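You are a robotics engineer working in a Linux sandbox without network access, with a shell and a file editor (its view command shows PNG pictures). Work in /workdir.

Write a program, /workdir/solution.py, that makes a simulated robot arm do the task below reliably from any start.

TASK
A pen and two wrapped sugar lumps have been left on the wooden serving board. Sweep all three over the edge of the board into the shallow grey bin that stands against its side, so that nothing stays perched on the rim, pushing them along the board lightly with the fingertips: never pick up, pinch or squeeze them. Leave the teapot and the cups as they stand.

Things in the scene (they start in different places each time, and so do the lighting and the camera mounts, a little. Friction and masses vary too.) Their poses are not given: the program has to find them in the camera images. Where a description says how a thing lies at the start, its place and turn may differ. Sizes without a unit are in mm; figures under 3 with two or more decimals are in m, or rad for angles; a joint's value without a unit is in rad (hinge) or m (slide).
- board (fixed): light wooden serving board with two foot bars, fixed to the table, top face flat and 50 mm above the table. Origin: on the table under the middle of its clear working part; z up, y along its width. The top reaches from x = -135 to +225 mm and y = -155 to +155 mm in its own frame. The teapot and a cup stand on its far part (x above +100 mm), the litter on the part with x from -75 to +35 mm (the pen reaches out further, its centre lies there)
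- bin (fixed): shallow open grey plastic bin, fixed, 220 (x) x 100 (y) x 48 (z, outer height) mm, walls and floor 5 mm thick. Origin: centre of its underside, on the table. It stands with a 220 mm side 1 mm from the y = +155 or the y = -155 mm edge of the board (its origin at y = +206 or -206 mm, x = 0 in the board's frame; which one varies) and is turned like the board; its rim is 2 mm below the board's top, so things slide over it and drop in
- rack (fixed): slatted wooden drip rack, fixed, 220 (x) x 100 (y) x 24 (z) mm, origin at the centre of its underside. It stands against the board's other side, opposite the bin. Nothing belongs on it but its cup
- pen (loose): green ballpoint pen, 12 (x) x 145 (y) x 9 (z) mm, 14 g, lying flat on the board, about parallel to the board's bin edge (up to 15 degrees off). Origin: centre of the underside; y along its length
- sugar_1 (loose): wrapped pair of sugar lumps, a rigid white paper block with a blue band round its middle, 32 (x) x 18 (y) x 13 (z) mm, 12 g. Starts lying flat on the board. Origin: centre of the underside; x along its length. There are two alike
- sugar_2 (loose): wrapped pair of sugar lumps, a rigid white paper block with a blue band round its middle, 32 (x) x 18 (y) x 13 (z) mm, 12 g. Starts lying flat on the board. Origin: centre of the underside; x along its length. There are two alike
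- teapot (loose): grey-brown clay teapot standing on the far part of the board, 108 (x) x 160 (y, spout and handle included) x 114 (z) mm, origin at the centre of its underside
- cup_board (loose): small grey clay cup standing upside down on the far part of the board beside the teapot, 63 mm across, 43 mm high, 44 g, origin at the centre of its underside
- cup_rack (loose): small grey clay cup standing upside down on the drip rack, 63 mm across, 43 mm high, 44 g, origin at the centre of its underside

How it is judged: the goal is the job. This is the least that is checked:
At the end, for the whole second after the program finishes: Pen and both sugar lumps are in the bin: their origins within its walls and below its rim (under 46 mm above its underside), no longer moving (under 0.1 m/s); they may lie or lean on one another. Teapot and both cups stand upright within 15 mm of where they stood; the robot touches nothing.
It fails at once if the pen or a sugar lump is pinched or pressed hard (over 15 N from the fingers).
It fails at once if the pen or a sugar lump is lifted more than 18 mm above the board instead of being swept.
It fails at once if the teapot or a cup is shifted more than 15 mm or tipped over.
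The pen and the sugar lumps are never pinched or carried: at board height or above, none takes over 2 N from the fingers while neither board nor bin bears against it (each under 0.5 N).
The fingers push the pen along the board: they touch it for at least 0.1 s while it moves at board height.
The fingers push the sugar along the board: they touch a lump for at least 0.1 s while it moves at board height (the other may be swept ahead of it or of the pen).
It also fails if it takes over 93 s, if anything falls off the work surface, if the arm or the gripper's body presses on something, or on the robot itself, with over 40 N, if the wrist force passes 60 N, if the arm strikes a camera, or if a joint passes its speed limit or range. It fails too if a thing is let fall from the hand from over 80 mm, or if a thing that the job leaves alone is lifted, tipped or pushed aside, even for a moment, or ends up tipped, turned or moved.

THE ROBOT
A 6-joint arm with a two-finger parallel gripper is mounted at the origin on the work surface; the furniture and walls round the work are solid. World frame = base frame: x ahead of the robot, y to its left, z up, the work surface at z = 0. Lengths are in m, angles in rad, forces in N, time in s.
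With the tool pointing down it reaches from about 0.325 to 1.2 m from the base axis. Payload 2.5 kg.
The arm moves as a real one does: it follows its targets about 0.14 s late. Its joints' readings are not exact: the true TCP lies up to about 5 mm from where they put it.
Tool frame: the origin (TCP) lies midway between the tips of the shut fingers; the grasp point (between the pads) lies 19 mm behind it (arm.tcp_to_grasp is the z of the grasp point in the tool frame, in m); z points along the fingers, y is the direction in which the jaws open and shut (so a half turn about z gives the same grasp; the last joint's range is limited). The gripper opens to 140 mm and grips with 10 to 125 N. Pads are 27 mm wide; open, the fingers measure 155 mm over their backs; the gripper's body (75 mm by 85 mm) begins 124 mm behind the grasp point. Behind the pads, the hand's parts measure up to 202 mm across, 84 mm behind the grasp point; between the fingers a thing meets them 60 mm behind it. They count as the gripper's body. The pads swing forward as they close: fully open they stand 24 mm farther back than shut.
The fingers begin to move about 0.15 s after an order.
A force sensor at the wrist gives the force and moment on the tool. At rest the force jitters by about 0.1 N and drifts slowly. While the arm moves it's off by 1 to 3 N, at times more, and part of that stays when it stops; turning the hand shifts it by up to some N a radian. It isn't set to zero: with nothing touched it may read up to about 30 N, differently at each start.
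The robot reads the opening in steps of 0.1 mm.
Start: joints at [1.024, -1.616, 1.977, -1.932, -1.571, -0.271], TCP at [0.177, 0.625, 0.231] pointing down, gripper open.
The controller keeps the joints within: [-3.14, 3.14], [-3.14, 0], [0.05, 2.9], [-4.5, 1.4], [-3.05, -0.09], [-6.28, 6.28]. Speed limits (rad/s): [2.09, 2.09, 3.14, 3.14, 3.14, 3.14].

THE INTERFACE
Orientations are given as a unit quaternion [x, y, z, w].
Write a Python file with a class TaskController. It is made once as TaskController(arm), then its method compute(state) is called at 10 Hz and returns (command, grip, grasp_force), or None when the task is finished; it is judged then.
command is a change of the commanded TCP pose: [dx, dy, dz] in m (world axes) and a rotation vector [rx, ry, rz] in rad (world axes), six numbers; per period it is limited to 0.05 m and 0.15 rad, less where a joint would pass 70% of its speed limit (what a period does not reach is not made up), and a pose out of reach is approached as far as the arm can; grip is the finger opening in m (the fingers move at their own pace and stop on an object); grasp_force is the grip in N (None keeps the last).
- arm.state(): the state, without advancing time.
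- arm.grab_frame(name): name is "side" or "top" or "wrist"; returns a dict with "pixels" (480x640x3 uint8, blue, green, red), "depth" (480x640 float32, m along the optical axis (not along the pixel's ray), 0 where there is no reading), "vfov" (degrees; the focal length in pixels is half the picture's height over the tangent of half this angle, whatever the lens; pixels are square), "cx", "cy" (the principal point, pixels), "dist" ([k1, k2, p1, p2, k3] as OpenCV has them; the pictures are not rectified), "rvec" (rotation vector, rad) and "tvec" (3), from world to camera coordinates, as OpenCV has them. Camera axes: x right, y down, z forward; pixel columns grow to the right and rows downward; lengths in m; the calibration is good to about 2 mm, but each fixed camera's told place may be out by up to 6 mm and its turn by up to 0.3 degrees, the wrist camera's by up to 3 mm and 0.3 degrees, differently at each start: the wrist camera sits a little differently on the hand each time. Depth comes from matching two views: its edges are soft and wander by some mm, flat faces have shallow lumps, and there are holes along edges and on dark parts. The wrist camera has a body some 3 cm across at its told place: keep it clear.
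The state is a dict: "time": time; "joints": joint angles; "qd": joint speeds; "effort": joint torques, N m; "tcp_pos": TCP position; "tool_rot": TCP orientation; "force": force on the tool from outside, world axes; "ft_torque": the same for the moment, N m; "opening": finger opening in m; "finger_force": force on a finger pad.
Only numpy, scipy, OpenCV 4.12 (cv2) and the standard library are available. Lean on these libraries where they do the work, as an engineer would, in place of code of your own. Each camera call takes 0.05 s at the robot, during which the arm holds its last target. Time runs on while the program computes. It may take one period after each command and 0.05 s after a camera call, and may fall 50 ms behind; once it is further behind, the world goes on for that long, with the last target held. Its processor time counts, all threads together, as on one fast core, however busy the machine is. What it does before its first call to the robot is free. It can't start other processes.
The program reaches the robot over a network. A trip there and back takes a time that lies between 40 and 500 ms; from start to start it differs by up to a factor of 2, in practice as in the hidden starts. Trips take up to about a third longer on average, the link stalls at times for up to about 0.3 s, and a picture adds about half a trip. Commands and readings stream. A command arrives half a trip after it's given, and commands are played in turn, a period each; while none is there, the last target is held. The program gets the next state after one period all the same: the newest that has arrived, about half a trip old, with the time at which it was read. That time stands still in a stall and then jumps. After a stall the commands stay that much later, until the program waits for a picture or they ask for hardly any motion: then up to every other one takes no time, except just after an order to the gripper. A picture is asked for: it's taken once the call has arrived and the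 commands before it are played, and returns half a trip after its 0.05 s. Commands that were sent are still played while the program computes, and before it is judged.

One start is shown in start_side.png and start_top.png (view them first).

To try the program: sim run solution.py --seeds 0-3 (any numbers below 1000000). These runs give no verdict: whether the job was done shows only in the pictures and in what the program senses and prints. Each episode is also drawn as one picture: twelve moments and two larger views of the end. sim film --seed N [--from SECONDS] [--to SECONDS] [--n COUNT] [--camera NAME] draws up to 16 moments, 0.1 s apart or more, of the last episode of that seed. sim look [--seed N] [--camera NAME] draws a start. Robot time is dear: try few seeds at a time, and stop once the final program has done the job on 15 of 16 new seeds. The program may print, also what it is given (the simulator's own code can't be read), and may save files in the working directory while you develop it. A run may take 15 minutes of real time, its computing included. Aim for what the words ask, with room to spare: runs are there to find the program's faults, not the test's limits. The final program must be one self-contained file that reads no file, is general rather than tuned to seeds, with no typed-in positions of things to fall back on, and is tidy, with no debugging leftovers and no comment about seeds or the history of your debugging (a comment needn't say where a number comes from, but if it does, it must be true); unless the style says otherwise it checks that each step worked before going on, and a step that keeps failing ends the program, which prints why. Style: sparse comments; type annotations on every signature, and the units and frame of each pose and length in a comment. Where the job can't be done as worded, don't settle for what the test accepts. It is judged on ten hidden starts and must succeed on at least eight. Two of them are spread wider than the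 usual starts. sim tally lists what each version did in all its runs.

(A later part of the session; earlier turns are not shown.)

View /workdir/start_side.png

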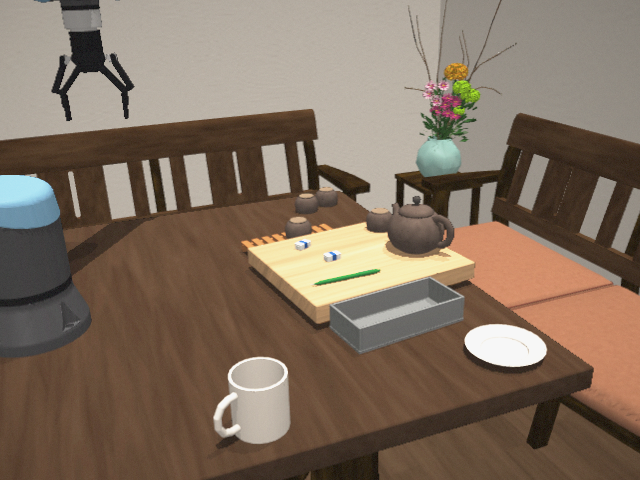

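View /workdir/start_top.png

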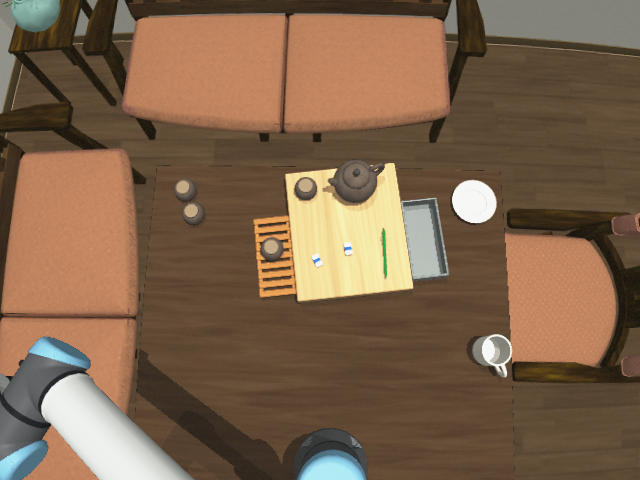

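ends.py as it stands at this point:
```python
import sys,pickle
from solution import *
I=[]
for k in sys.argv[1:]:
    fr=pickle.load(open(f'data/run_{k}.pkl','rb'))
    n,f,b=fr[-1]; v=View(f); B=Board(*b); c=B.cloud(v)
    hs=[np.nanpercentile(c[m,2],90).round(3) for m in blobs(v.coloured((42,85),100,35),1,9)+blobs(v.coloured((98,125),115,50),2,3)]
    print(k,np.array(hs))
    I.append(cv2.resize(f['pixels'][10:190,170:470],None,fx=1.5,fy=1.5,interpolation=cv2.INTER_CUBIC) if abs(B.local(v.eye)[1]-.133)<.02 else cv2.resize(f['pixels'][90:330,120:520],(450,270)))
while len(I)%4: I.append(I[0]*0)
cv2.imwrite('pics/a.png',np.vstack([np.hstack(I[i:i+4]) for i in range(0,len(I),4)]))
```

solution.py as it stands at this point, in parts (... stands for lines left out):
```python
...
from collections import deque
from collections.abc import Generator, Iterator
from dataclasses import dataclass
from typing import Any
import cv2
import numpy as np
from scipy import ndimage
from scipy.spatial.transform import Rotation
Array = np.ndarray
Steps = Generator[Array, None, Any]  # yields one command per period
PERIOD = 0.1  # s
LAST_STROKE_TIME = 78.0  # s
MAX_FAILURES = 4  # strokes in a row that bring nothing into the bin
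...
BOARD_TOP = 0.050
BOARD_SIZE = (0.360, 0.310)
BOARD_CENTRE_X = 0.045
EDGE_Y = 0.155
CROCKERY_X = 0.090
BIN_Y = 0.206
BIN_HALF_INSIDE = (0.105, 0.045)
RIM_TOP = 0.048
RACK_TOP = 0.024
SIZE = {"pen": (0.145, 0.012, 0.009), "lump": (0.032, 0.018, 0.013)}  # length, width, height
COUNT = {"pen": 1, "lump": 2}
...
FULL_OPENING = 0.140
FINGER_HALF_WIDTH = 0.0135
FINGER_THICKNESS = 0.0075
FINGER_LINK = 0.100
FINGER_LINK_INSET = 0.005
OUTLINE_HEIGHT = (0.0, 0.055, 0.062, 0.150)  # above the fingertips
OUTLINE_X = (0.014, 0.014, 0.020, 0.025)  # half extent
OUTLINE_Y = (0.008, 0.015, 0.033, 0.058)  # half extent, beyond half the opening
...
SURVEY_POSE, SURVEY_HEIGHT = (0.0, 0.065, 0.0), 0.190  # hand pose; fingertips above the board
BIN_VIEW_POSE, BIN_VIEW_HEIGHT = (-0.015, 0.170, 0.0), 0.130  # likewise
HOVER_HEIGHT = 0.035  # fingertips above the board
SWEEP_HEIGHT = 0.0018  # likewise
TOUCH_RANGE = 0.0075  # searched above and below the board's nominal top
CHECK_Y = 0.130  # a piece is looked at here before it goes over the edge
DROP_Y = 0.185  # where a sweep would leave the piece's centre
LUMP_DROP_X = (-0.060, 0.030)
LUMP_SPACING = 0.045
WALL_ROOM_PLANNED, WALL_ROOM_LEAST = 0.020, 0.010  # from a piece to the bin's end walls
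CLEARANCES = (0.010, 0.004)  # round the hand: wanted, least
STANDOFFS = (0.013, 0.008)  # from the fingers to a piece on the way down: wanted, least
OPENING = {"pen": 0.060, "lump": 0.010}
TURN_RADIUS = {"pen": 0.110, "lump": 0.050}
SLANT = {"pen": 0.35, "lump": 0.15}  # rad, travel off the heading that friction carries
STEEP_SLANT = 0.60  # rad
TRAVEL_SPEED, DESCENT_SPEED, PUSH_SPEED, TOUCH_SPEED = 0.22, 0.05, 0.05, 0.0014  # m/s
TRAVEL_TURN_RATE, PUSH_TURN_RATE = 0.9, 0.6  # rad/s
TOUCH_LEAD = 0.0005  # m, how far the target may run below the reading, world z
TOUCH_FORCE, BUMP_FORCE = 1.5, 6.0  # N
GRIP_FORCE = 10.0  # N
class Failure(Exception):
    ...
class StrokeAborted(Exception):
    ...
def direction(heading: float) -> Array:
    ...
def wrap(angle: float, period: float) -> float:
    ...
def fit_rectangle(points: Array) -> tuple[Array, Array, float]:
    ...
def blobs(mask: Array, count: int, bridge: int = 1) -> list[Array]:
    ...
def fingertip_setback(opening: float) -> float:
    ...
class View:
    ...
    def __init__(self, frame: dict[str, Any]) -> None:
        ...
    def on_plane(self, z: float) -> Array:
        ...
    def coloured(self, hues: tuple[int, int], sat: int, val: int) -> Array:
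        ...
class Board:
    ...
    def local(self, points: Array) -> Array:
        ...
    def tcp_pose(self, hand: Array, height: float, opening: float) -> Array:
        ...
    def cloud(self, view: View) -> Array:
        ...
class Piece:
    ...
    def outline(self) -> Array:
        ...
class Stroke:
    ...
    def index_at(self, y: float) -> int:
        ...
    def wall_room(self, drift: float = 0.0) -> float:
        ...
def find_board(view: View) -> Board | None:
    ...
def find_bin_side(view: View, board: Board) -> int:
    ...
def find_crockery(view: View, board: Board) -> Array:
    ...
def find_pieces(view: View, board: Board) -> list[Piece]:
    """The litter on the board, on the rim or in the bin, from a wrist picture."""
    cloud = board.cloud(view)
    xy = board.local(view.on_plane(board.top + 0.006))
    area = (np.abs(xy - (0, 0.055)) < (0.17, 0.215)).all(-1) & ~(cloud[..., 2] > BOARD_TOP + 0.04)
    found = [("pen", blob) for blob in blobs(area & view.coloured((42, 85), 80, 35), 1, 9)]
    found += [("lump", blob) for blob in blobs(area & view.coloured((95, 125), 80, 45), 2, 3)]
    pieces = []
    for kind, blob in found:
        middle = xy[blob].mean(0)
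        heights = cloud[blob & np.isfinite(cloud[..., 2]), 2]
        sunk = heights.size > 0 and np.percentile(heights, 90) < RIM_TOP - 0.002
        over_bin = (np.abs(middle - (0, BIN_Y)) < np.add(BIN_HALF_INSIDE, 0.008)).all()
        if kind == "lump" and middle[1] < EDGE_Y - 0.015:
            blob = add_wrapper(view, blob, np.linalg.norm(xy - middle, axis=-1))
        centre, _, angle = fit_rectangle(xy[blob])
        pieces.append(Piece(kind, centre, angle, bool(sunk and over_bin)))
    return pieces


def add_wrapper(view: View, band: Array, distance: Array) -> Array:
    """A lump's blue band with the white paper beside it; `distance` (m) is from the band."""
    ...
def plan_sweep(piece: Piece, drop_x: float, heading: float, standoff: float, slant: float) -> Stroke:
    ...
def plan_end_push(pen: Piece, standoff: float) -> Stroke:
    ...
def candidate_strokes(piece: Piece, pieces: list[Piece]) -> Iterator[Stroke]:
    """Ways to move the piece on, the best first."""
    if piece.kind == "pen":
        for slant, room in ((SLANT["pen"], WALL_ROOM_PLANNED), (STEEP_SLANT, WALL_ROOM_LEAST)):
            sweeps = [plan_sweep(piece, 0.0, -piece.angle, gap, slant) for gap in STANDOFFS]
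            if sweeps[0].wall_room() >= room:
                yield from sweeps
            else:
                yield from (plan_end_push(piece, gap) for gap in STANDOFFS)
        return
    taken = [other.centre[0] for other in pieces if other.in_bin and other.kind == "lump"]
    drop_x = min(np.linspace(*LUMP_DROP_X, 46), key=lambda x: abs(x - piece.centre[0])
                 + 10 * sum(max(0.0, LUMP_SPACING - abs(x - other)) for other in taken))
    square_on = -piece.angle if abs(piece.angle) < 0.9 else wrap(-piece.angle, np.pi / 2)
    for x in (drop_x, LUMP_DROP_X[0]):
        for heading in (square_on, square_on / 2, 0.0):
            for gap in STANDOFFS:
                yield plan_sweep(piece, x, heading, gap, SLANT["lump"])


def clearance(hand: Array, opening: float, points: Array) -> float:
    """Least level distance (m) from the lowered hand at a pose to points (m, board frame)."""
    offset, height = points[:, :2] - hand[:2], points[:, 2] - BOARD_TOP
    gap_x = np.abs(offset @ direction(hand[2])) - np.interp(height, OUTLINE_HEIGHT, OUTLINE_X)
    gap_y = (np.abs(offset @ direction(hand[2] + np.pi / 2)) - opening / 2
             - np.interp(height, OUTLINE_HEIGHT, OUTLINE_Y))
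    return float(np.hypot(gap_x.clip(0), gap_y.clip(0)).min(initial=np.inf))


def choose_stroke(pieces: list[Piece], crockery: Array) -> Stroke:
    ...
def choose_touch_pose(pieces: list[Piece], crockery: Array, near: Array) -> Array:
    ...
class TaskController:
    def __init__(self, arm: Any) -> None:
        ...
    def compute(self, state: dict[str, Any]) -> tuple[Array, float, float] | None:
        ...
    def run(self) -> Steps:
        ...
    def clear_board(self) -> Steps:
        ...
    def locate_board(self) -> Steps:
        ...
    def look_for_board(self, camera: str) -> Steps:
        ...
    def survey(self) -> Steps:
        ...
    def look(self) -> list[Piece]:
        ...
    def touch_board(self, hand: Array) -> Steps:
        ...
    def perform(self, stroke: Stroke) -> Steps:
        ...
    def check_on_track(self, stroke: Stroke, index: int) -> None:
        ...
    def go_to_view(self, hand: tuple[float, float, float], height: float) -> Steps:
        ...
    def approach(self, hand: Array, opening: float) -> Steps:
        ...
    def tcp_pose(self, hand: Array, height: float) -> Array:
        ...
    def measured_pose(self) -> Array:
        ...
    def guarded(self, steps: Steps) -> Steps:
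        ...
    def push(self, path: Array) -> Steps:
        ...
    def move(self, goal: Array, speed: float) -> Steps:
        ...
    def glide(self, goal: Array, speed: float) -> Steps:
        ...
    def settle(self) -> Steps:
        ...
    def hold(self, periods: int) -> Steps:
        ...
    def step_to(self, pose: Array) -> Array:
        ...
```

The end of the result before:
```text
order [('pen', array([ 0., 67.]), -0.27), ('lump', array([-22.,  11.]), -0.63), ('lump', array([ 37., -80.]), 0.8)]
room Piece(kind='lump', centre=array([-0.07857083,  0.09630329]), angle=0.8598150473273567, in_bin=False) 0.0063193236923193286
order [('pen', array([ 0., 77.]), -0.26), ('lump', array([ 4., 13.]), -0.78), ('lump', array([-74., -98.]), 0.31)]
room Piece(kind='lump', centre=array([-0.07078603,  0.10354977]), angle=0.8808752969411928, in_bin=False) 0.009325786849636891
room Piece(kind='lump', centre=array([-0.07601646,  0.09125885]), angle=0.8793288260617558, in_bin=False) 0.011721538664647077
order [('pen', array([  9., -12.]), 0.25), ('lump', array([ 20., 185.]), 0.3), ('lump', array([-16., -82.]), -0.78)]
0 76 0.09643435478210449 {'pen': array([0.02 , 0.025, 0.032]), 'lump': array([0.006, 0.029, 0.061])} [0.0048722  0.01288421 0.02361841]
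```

```bash
cd /workdir; python3 - <<'E'
s=open('solution.py').read()
old=s[s.index("    for x in (drop_x, LUMP_DROP_X[0]):"):s.index("def clearance(")]
new='''    sweeps = [plan_sweep(piece, x, heading, gap, SLANT["lump"]) for x in (drop_x, LUMP_DROP_X[0])
              for heading in (square_on, square_on / 2, 0.0) for gap in STANDOFFS]
    yield from sorted(sweeps, key=lambda sweep: -min(sweep.wall_room(), WALL_ROOM_PLANNED))


'''
s=s.replace(old,new)
open('solution.py','w').write(s)
E
python3 plan_test.py | tail -3
(cat solution.py dbg_tail.py; cat <<'E'
_cs=choose_stroke; _done=set()
_T2=TaskController
class TaskController(_T2):
    def perform(s,k):
        if k.track is not None and k.piece.kind not in _done:
            _done.add(k.piece.kind); n=k.index_at(.157); k.hand=k.hand[:n+1]; k.track=k.track[:n+1]; print(' CUT SHORT')
        yield from super().perform(k)
E
) > dbg_perch.py
(cat solution.py dbg_tail.py; cat <<'E'
_T2=TaskController
class TaskController(_T2):
    q=None
    def compute(s,st):
        if s.q is None: s.q=deque([st]*5,maxlen=5)
        s.q.append(st); return super().compute(s.q[0])
E
) > dbg_lag.py
sim run dbg_perch.py --seeds 13-13; sim run dbg_lag.py --seeds 20-20
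```

```text
order [('pen', array([ 0., 77.]), -0.26), ('lump', array([ 4., 13.]), -0.78), ('lump', array([-74., -98.]), 0.31)]
order [('pen', array([  9., -12.]), 0.25), ('lump', array([ 20., 185.]), 0.3), ('lump', array([-16., -82.]), -0.78)]
0 76 0.17803955078125 {'pen': array([0.02 , 0.025, 0.032]), 'lump': array([0.021, 0.029, 0.061])} [0.0048722  0.01288421 0.02361841]
seed 13: ran (47.33 s, 0.76 s of it while the program computed)
  peaks (forces smoothed over 0.04 s; joint_speed as a share of its limit): {'wrist_N': 7.05, 'joint_speed': 0.42}
  printed:
     board (array([ 0.5499, -0.0693]), np.float64(-6.3))
     board (array([ 0.5529, -0.0636]), np.float64(-6.7))
     t=4.8 pen -23 89 a9  | lump -2 -9 a22  | lump -21 -96 a33 
     CUT SHORT
     stroke pen ('expect', array([ -9., 131.]), 'room 30') top 50.6 clear 88
     t=17.9 pen -11 129 a-0 
       force jump 1.5
     t=21.3 pen -4 202 a3 IN | lump -2 -8 a21  | lump -21 -96 a32 
     CUT SHORT
     stroke lump ('expect', array([ -2., 131.]), 'room 87') top 50.6 clear 64
     t=28.7 pen -4 204 a3 IN | lump -2 130 a-0 
       force jump 1.8
     t=32.4 pen -4 202 a3 IN | lump -21 -96 a32  | lump 0 165 a90 IN
     stroke lump ('expect', array([-45., 131.]), 'room 43') top 50.6 clear 39
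     t=41.5 pen -12 204 a3 IN | lump -44 130 a2  | lump -5 168 a-88 IN
       force jump 1.8
     t=45.7 pen -4 203 a2 IN | lump -44 186 a89 IN | lump 0 165 a90 IN
    Done: the pen and both lumps are seen in the bin.
     dump 351078
seed 13 drawn, picture: /workdir/pics/film_13_13.png
1 run
seed 20: ran (62.02 s, 0.66 s of it while the program computed)
  peaks (forces smoothed over 0.04 s; joint_speed as a share of its limit): {'wrist_N': 14.28, 'joint_speed': 0.35}
  printed:
     board (array([ 0.5288, -0.0766]), np.float64(1.0))
     board (array([ 0.5349, -0.0657]), np.float64(0.7))
     t=5.3 pen -42 -93 a-13  | lump -2 95 a-11  | lump -35 -4 a0 
     stroke lump ('expect', array([ -2., 131.]), 'room 87') top 50.5 clear 97
     t=26.7 lump -3 129 a0 
       force jump 1.7
     t=31.5 pen -42 -93 a-13  | lump -34 -4 a4  | lump -2 168 a90 IN
     stroke lump ('expect', array([-47., 130.]), 'room 41') top 50.5 clear 104
     t=39.9 lump -47 129 a2  | lump -8 172 a-88 IN
       force jump 1.5
     t=44.8 pen -42 -93 a-13  | lump -2 168 a90 IN | lump -46 170 a89 IN
     stroke pen ('expect', array([ -1., 130.]), 'room 32') top 50.5 clear 28
     t=55.2 pen -0 128 a-0  | lump -2 172 a-87 IN | lump -44 174 a-89 IN
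       force jump 1.4
     t=60.0 pen 6 186 a-0 IN | lump -2 167 a90 IN | lump -46 170 a89 IN
    Done: the pen and both lumps are seen in the bin.
     dump 51620
seed 20 drawn, picture: /workdir/pics/film_14_20.png
1 run
```

```bash
cd /workdir; sed -i 's/index_at(.157)/index_at(.1525)/' dbg_perch.py; sim run dbg_perch.py --seeds 13-13
```

```text
seed 13: ran (62.78 s, 1.01 s of it while the program computed)
  peaks (forces smoothed over 0.04 s; joint_speed as a share of its limit): {'wrist_N': 7.07, 'joint_speed': 0.42}
  printed:
     board (array([ 0.5499, -0.0693]), np.float64(-6.3))
     board (array([ 0.5529, -0.0636]), np.float64(-6.7))
     t=4.8 pen -23 89 a9  | lump -2 -9 a22  | lump -21 -96 a33 
     CUT SHORT
     stroke pen ('expect', array([ -9., 131.]), 'room 10') top 50.6 clear 88
     t=17.9 pen -11 129 a-0 
    Stroke on the pen broken off: it would land on the bin's end wall.
       force jump 2.0
     t=20.3 pen -9 130 a-0  | lump -2 -8 a21  | lump -21 -96 a33 
     stroke pen ('expect', array([ -9., 130.]), 'room 30') top 50.6 clear 102
     t=24.5 pen -10 129 a-0 
       force jump 1.2
     t=28.6 pen 0 177 a-2 IN | lump -2 -8 a21  | lump -21 -96 a33 
     CUT SHORT
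     stroke lump ('expect', array([ -2., 131.]), 'room 87') top 50.6 clear 64
     t=35.6 pen -0 180 a-2 IN | lump -2 130 a-0 
       force jump 1.7
     t=39.1 pen 0 177 a-2 IN | lump -1 154 a90  | lump -21 -96 a33 
     t=40.6 pen -3 189 a-2 IN | lump -2 153 a90 
     stroke lump ('expect', array([ -2., 153.]), 'room 87') top 50.6 clear 123
     t=44.2 pen -0 183 a-2 IN | lump -2 152 a89 
       force jump 1.4
     t=47.9 pen 0 180 a-4 IN | lump -21 -96 a32  | lump -1 165 a90 IN
     stroke lump ('expect', array([-45., 131.]), 'room 43') top 50.6 clear 39
     t=57.0 pen -7 183 a-4 IN | lump -44 130 a2  | lump -6 168 a90 IN
       force jump 1.7
     t=61.2 pen -0 180 a-5 IN | lump -42 201 a89 IN | lump -1 165 a90 IN
    Done: the pen and both lumps are seen in the bin.
     dump 351078
seed 13 drawn, picture: /workdir/pics/film_15_13.png
1 run
```

```bash
cd /workdir; python3 - <<'E'
s=open('solution.py').read()
old=s[s.index('        if kind == "lump" and middle[1]'):s.index("        pieces.append(Piece(")]
new='''        centre, _, angle = fit_rectangle(xy[blob])
        if kind == "lump" and middle[1] < EDGE_Y - 0.015:
            lump = add_wrapper(view, blob, np.linalg.norm(xy - middle, axis=-1))
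            centre, _, angle = fit_rectangle(xy[lump])
        elif kind == "lump":  # the paper does not stand out from the bin; the band runs across it
            angle = wrap(angle + np.pi / 2, np.pi)
'''
open('solution.py','w').write(s.replace(old,new))
E
sim run solution.py --seeds 1000-1003; sim run solution.py --seeds 1004-1007
cat > mont.py <<'E'
import sys,glob,cv2,numpy as np
I=[]
for s in range(int(sys.argv[1]),int(sys.argv[2])+1):
    i=cv2.imread(glob.glob(f'pics/film_*_{s}.png')[0]); i=np.hstack([i[675:,40:560],i[775:1075,760:1060].repeat(3,0).repeat(3,1)[::2,::2]]).copy(); cv2.putText(i,str(s),(5,40),0,1,(0,255,255),2); I.append(i)
cv2.imwrite('pics/a.png',np.vstack([np.hstack(I[i:i+2]) for i in range(0,len(I),2)]))
E
python3 mont.py 1000 1007
```

View /workdir/pics/a.png

```text
seed 1000: ran (48.86 s, 0.47 s of it while the program computed)
  peaks (forces smoothed over 0.04 s; joint_speed as a share of its limit): {'wrist_N': 9.33, 'joint_speed': 0.34}
  printed:
    Done: the pen and both lumps are seen in the bin.
seed 1001: ran (47.9 s, 0.57 s of it while the program computed)
  peaks (forces smoothed over 0.04 s; joint_speed as a share of its limit): {'wrist_N': 9.2, 'joint_speed': 0.39}
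  printed:
    Done: the pen and both lumps are seen in the bin.
seed 1002: ran (48.03 s, 0.54 s of it while the program computed)
  peaks (forces smoothed over 0.04 s; joint_speed as a share of its limit): {'wrist_N': 9.42, 'joint_speed': 0.33}
  printed:
    Done: the pen and both lumps are seen in the bin.
seed 1003: ran (55.65 s, 0.68 s of it while the program computed)
  peaks (forces smoothed over 0.04 s; joint_speed as a share of its limit): {'wrist_N': 8.59, 'joint_speed': 0.37}
  printed:
    Done: the pen and both lumps are seen in the bin.
seed 1000 drawn, picture: /workdir/pics/film_19_1000.png
seed 1001 drawn, picture: /workdir/pics/film_19_1001.png
seed 1002 drawn, picture: /workdir/pics/film_19_1002.png
seed 1003 drawn, picture: /workdir/pics/film_19_1003.png
4 run
seed 1004: ran (48.36 s, 0.42 s of it while the program computed)
  peaks (forces smoothed over 0.04 s; joint_speed as a share of its limit): {'wrist_N': 12.08, 'joint_speed': 0.46}
  printed:
    Done: the pen and both lumps are seen in the bin.
seed 1005: ran (47.33 s, 0.35 s of it while the program computed)
  peaks (forces smoothed over 0.04 s; joint_speed as a share of its limit): {'wrist_N': 9.09, 'joint_speed': 0.38}
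  printed:
    Done: the pen and both lumps are seen in the bin.
seed 1006: ran (46.23 s, 0.51 s of it while the program computed)
  peaks (forces smoothed over 0.04 s; joint_speed as a share of its limit): {'wrist_N': 7.09, 'joint_speed': 0.35}
  printed:
    Done: the pen and both lumps are seen in the bin.
seed 1007: ran (46.43 s, 0.38 s of it while the program computed)
  peaks (forces smoothed over 0.04 s; joint_speed as a share of its limit): {'wrist_N': 10.97, 'joint_speed': 0.35}
  printed:
    Done: the pen and both lumps are seen in the bin.
seed 1004 drawn, picture: /workdir/pics/film_23_1004.png
seed 1005 drawn, picture: /workdir/pics/film_23_1005.png
seed 1006 drawn, picture: /workdir/pics/film_23_1006.png
seed 1007 drawn, picture: /workdir/pics/film_23_1007.png
4 run
```

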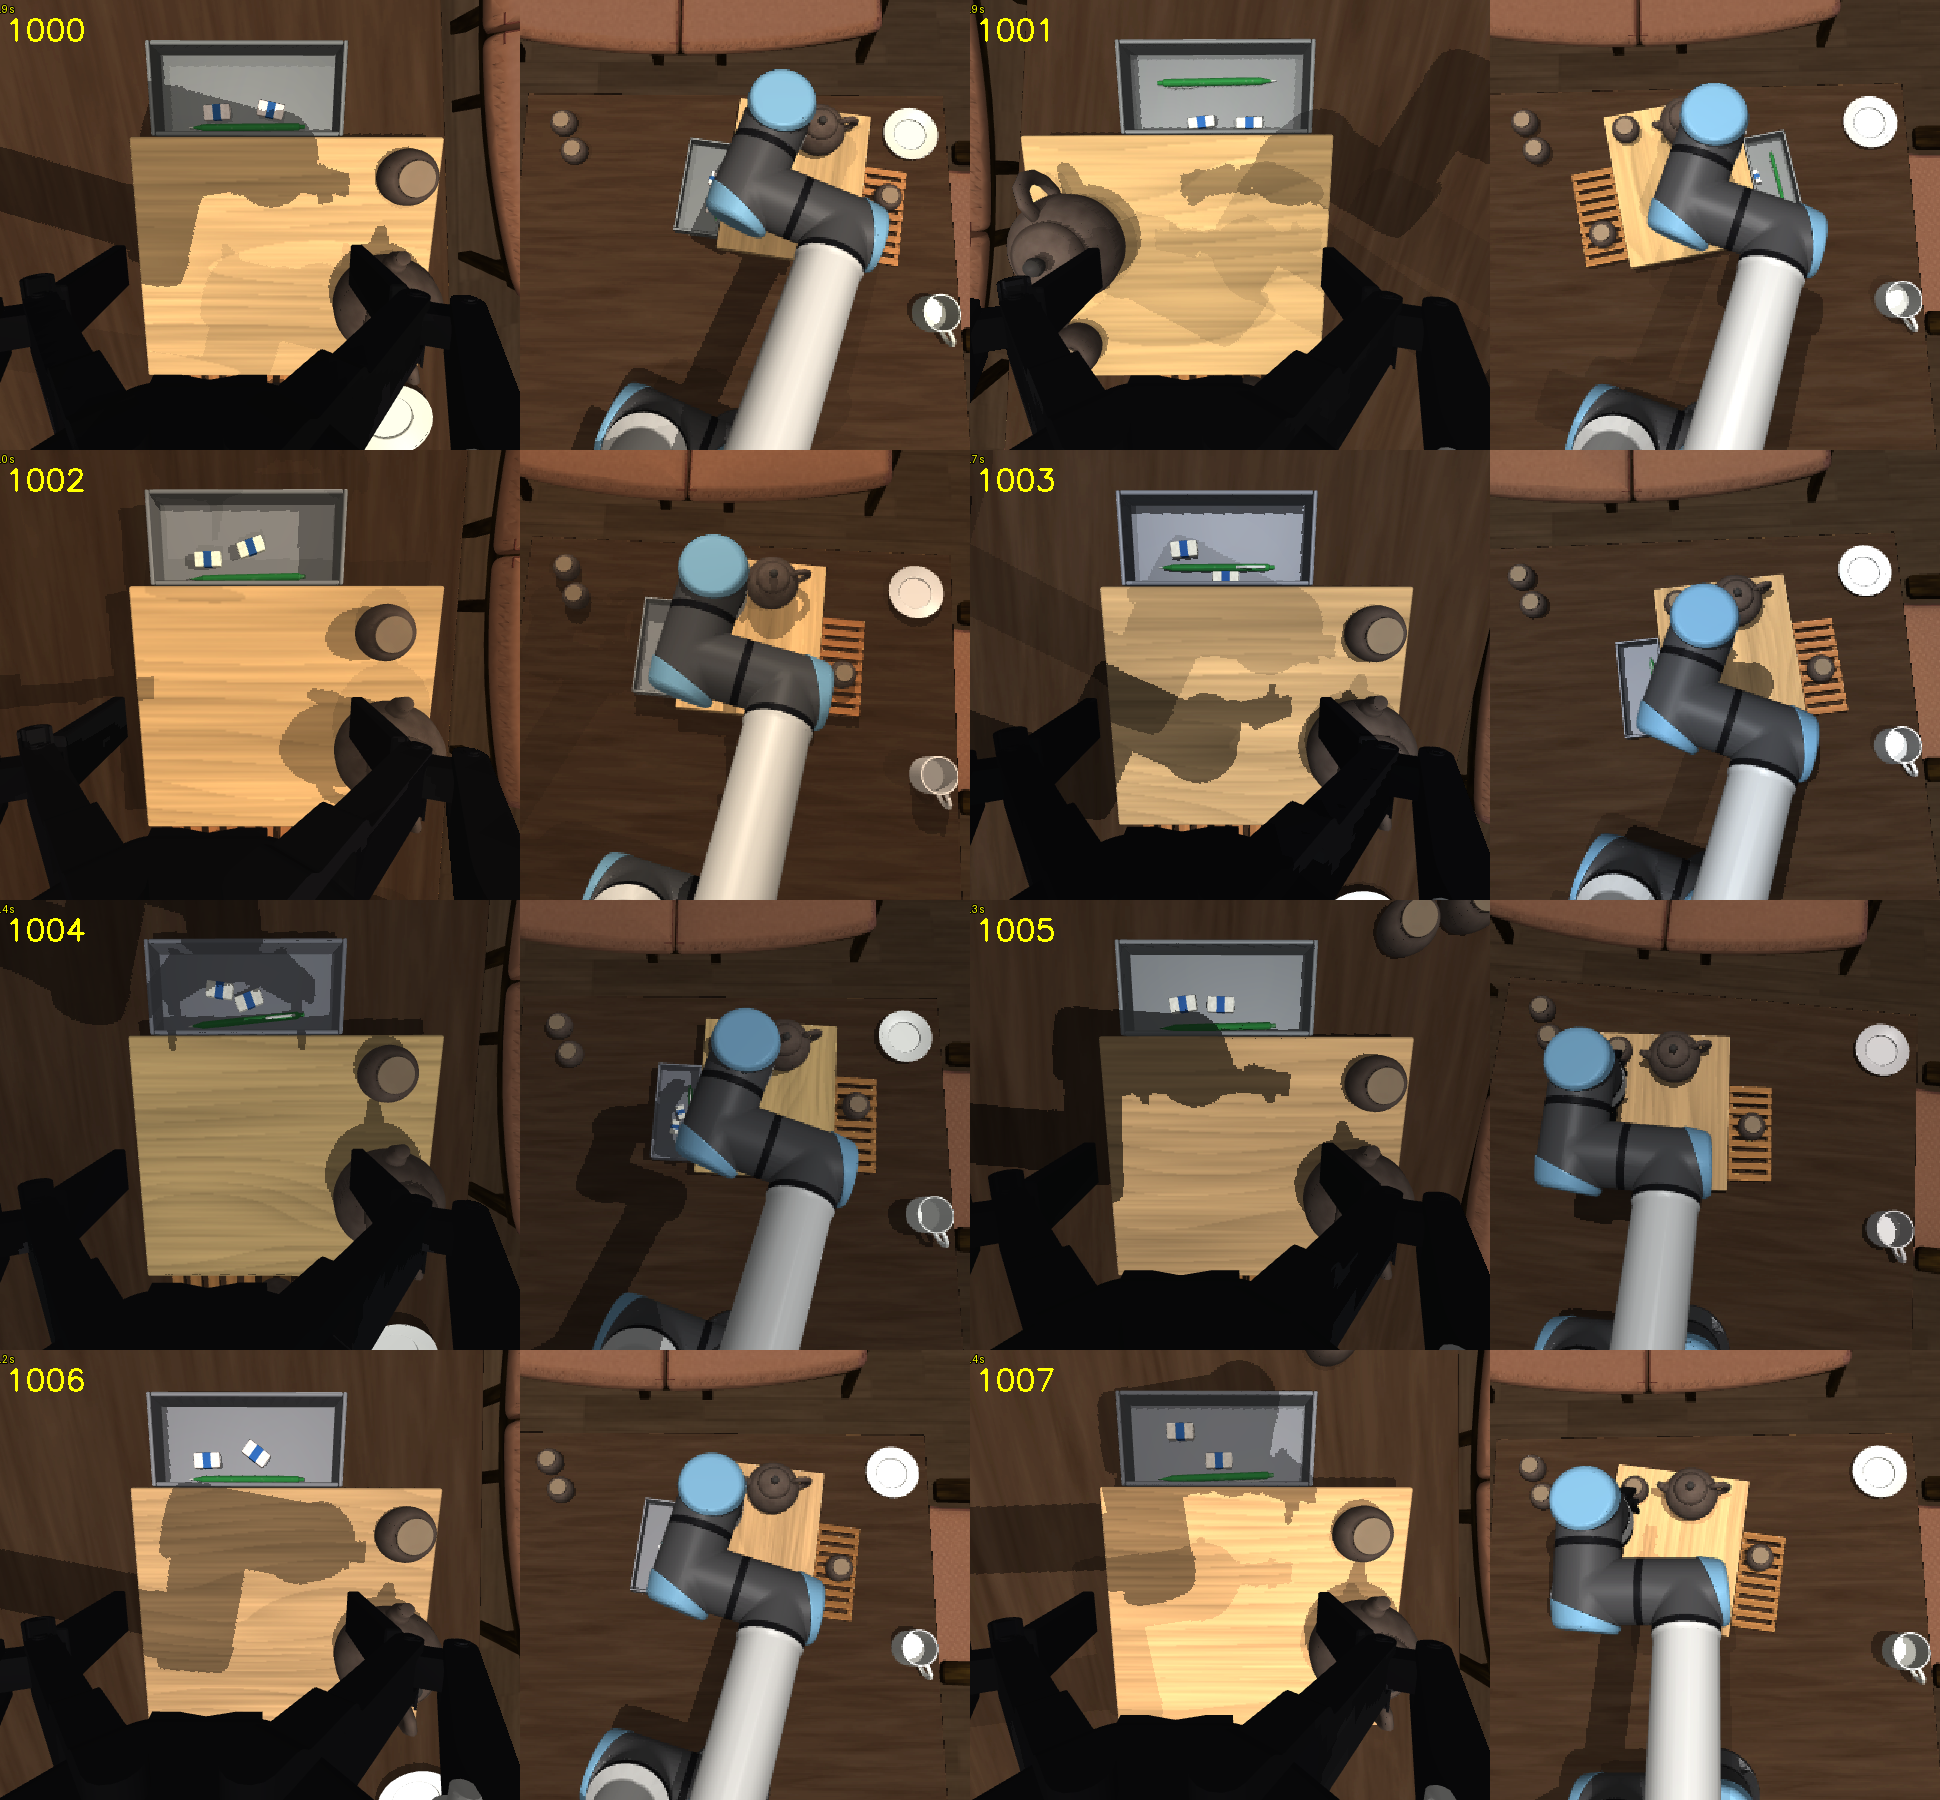

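```bash
cd /workdir; sim run solution.py --seeds 1008-1011 | grep -v drawn; sim run solution.py --seeds 1012-1015 | grep -v drawn; python3 mont.py 1008 1015; sim tally
```

View /workdir/pics/a.png

```bash
cd /workdir; sim film --seed 1003 --from 14 --to 54 --n 16 --camera wrist
```

```text
seed 1008: ran (46.64 s, 0.5 s of it while the program computed)
  peaks (forces smoothed over 0.04 s; joint_speed as a share of its limit): {'wrist_N': 8.79, 'joint_speed': 0.37}
  printed:
    Done: the pen and both lumps are seen in the bin.
seed 1009: ran (46.17 s, 0.56 s of it while the program computed)
  peaks (forces smoothed over 0.04 s; joint_speed as a share of its limit): {'wrist_N': 5.62, 'joint_speed': 0.31}
  printed:
    Done: the pen and both lumps are seen in the bin.
seed 1010: ran (47.47 s, 0.57 s of it while the program computed)
  peaks (forces smoothed over 0.04 s; joint_speed as a share of its limit): {'wrist_N': 9.51, 'joint_speed': 0.43}
  printed:
    Done: the pen and both lumps are seen in the bin.
seed 1011: ran (47.91 s, 0.44 s of it while the program computed)
  peaks (forces smoothed over 0.04 s; joint_speed as a share of its limit): {'wrist_N': 12.28, 'joint_speed': 0.39}
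  printed:
    Done: the pen and both lumps are seen in the bin.
4 run
seed 1012: ran (47.15 s, 0.45 s of it while the program computed)
  peaks (forces smoothed over 0.04 s; joint_speed as a share of its limit): {'wrist_N': 10.56, 'joint_speed': 0.34}
  printed:
    Done: the pen and both lumps are seen in the bin.
seed 1013: ran (45.5 s, 0.49 s of it while the program computed)
  peaks (forces smoothed over 0.04 s; joint_speed as a share of its limit): {'wrist_N': 8.84, 'joint_speed': 0.31}
  printed:
    Done: the pen and both lumps are seen in the bin.
seed 1014: ran (47.58 s, 0.5 s of it while the program computed)
  peaks (forces smoothed over 0.04 s; joint_speed as a share of its limit): {'wrist_N': 9.53, 'joint_speed': 0.3}
  printed:
    Done: the pen and both lumps are seen in the bin.
seed 1015: ran (62.68 s, 0.74 s of it while the program computed)
  peaks (forces smoothed over 0.04 s; joint_speed as a share of its limit): {'wrist_N': 6.43, 'joint_speed': 0.36}
  printed:
    Stroke on the pen broken off: it would land on the bin's end wall.
    Stroke on the pen broken off: it would land on the bin's end wall.
    Stroke on the pen broken off: it would land on the bin's end wall.
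    Stroke on the pen broken off: it would land on the bin's end wall.
    Stopped: 4 strokes in a row did not help; left: pen.
4 run
version 1, cap.py: 6 runs, on seeds 0-5; peak wrist force 0 N, highest fall 0 mm, largest shift of a thing to be left alone 0 mm
version 2, exp.py: 1 runs, on seeds 0; peak wrist force 38 N, highest fall 0 mm, largest shift of a thing to be left alone 0 mm
version 3, dbg.py: 3 runs, on seeds 16-18; peak wrist force 10 N, highest fall 33 mm, largest shift of a thing to be left alone 0 mm
version 4, dbg_end.py: 2 runs, on seeds 10-11; peak wrist force 10 N, highest fall 23 mm, largest shift of a thing to be left alone 0 mm
version 5, dbg_perch.py: 1 runs, on seeds 13; peak wrist force 7 N, highest fall 18 mm, largest shift of a thing to be left alone 0 mm
version 6, dbg_lag.py: 1 runs, on seeds 20; peak wrist force 14 N, highest fall 20 mm, largest shift of a thing to be left alone 0 mm
version 7, dbg_perch.py: 1 runs, on seeds 13; peak wrist force 7 N, highest fall 18 mm, largest shift of a thing to be left alone 0 mm
version 8, solution.py as it stands: 16 runs, on seeds 1000-1015; peak wrist force 12 N, highest fall 29 mm, largest shift of a thing to be left alone 0 mm
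```

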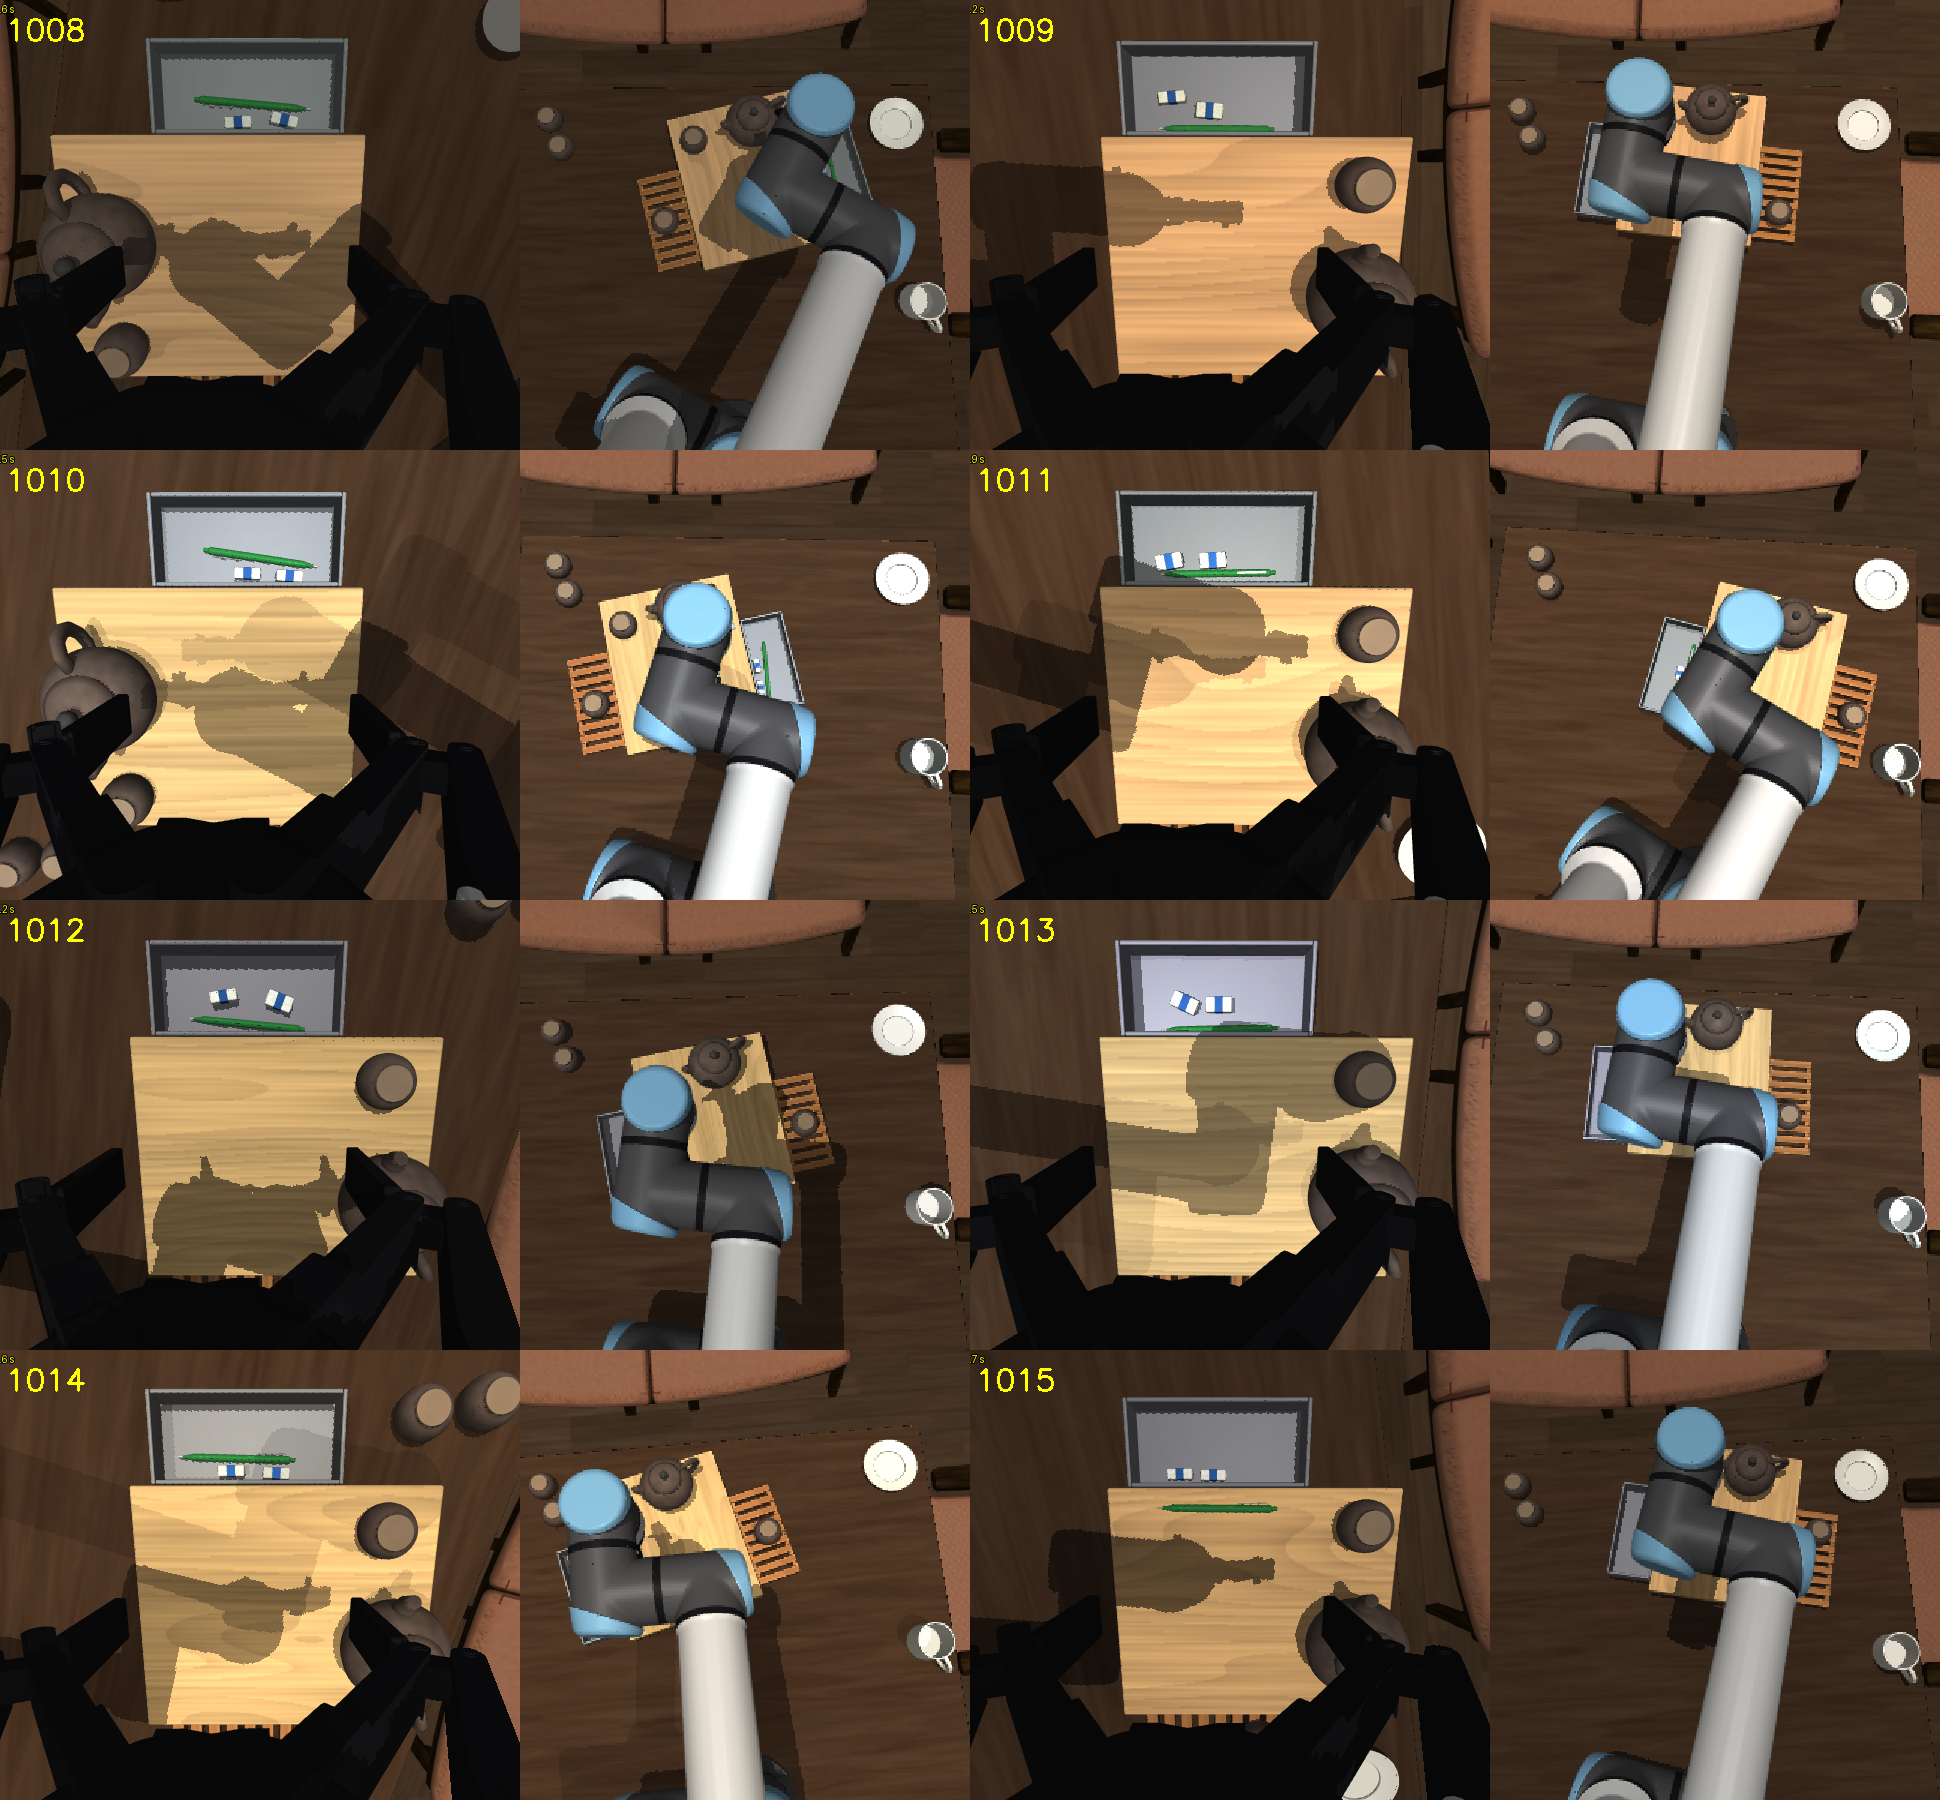

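```text
picture: /workdir/pics/part_1_1003.png
```

```bash
cd /workdir; sim film --seed 1015 --from 40.5 --to 42 --n 4 --camera wrist; cp $(ls -t pics/part_*_1015.png | head -1) pics/b.png
```

View /workdir/pics/b.png

View /workdir/pics/part_1_1003.png

```text
picture: /workdir/pics/part_2_1015.png
```

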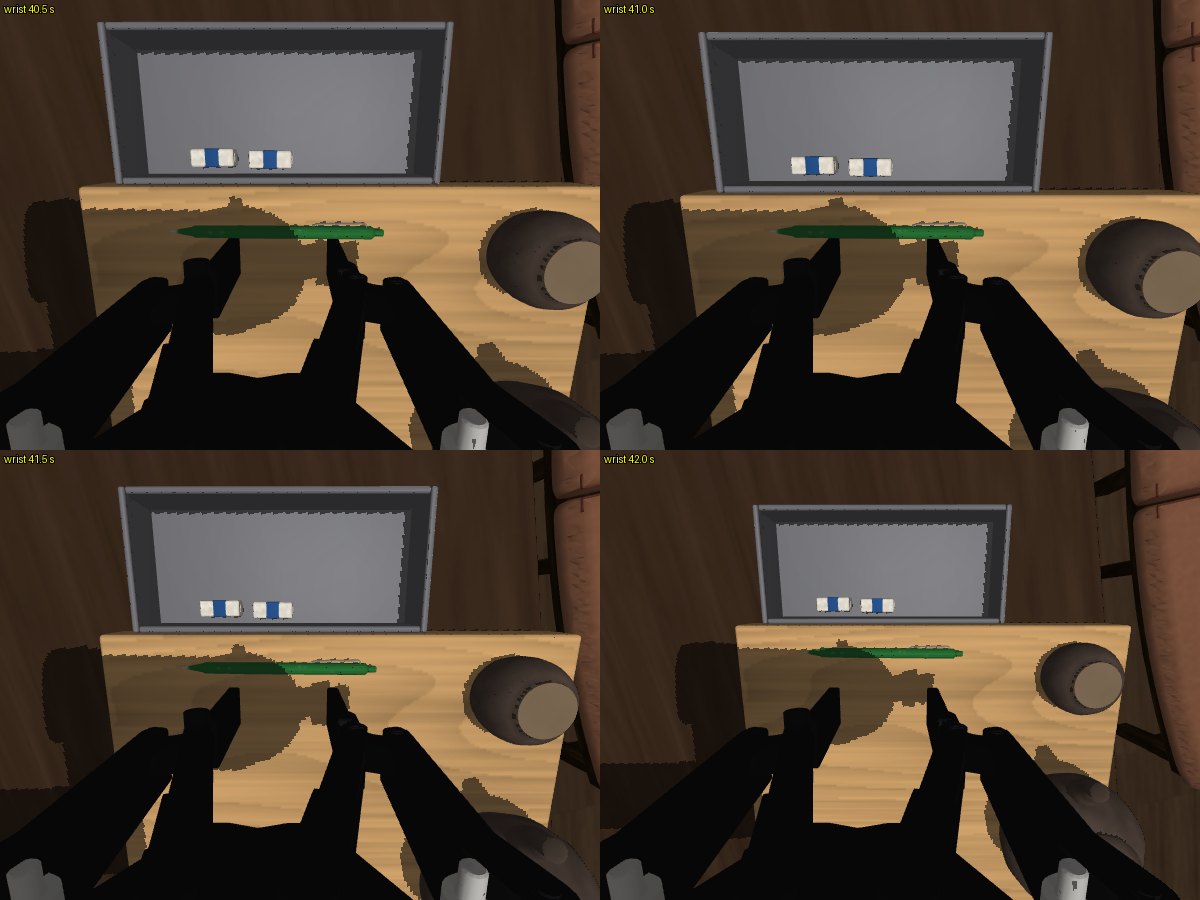

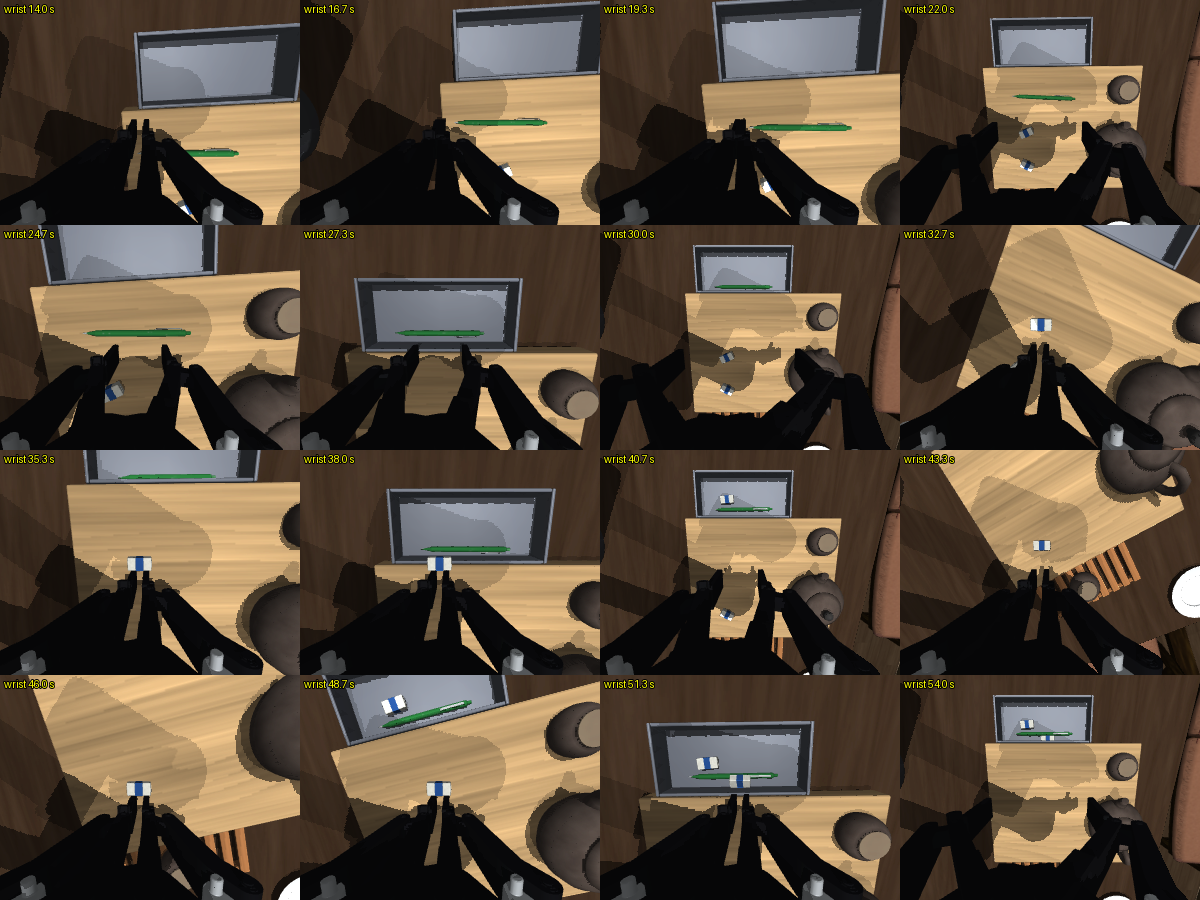

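```bash
cd /workdir; python3 - <<'E'
import pickle,glob
from solution import *
h=cv2.cvtColor(cv2.imread('pics/b.png'),cv2.COLOR_BGR2HSV)
print('film pen shadow',np.median(h[229:236,800:880],(0,1)),'lit',np.median(h[229:236,900:960],(0,1)),'wood shadow',np.median(h[250:300,850:890],(0,1)),'lit',np.median(h[230:270,1000:1060],(0,1)))
for fn in sorted(glob.glob('data/run_*')):
    for n,f,b in pickle.load(open(fn,'rb'))[2:]:
        v=View(f);B=Board(*b)
        p=[q for q in find_pieces(v,B) if q.kind=='pen']
        if v.eye[2]<.3 and p and abs(p[0].centre[1]-.13)<.01:
            xy=B.local(v.on_plane(.056)); c=B.cloud(v); m=(abs(xy-p[0].centre)<(.06,.002)).all(-1); w=(abs(xy-(0,.1))<(.1,.05)).all(-1)&(v.val>50)
            fing=(c[...,2]>.1)|(v.val<25)
            print(fn,'penV',np.percentile(v.val[m],[5,50,95]),'H',np.percentile(v.hue[m],[5,95]),'wood',np.percentile(v.val[w],[10,90]),'zmax',np.nanmax(c[m,2]).round(3),'cut',(c[m,2]>.09).mean().round(3),'holes',np.isnan(c[m,2]).mean().round(2),'fingerV',np.percentile(v.val[440:,200:400],[50,99.9]))
E
```

```text
film pen shadow [ 65. 167.  49.] lit [ 65. 167. 105.] wood shadow [ 17. 125.  84.] lit [ 17. 125. 186.]
data/run_12012.pkl penV [ 81.  83. 180.] H [64. 66.] wood [114. 242.] zmax 0.06 cut 0.0 holes 0.0 fingerV [ 16. 239.]
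data/run_22601.pkl penV [131. 146. 158.] H [52. 59.] wood [ 59. 249.] zmax 0.059 cut 0.0 holes 0.0 fingerV [ 48. 246.]
data/run_317668.pkl penV [ 96. 105. 183.] H [64. 65.] wood [156. 253.] zmax 0.059 cut 0.0 holes 0.0 fingerV [ 15. 254.]
data/run_351078.pkl penV [ 84. 106. 111.] H [59. 62.] wood [ 59. 252.] zmax 0.06 cut 0.0 holes 0.0 fingerV [ 21. 252.]
data/run_351078.pkl penV [ 85. 107. 111.] H [58. 62.] wood [ 59. 252.] zmax 0.06 cut 0.0 holes 0.0 fingerV [ 21. 252.]
data/run_51620.pkl penV [100. 134. 180.] H [54. 62.] wood [ 58. 248.] zmax 0.06 cut 0.0 holes 0.0 fingerV [ 35. 240.]
data/run_645262.pkl penV [127. 145. 150.] H [64. 65.] wood [145. 244.] zmax 0.059 cut 0.0 holes 0.0 fingerV [ 14. 146.]
data/run_96460.pkl penV [ 98. 142. 174.] H [65. 66.] wood [170. 253.] zmax 0.059 cut 0.0 holes 0.0 fingerV [ 15. 253.]
```

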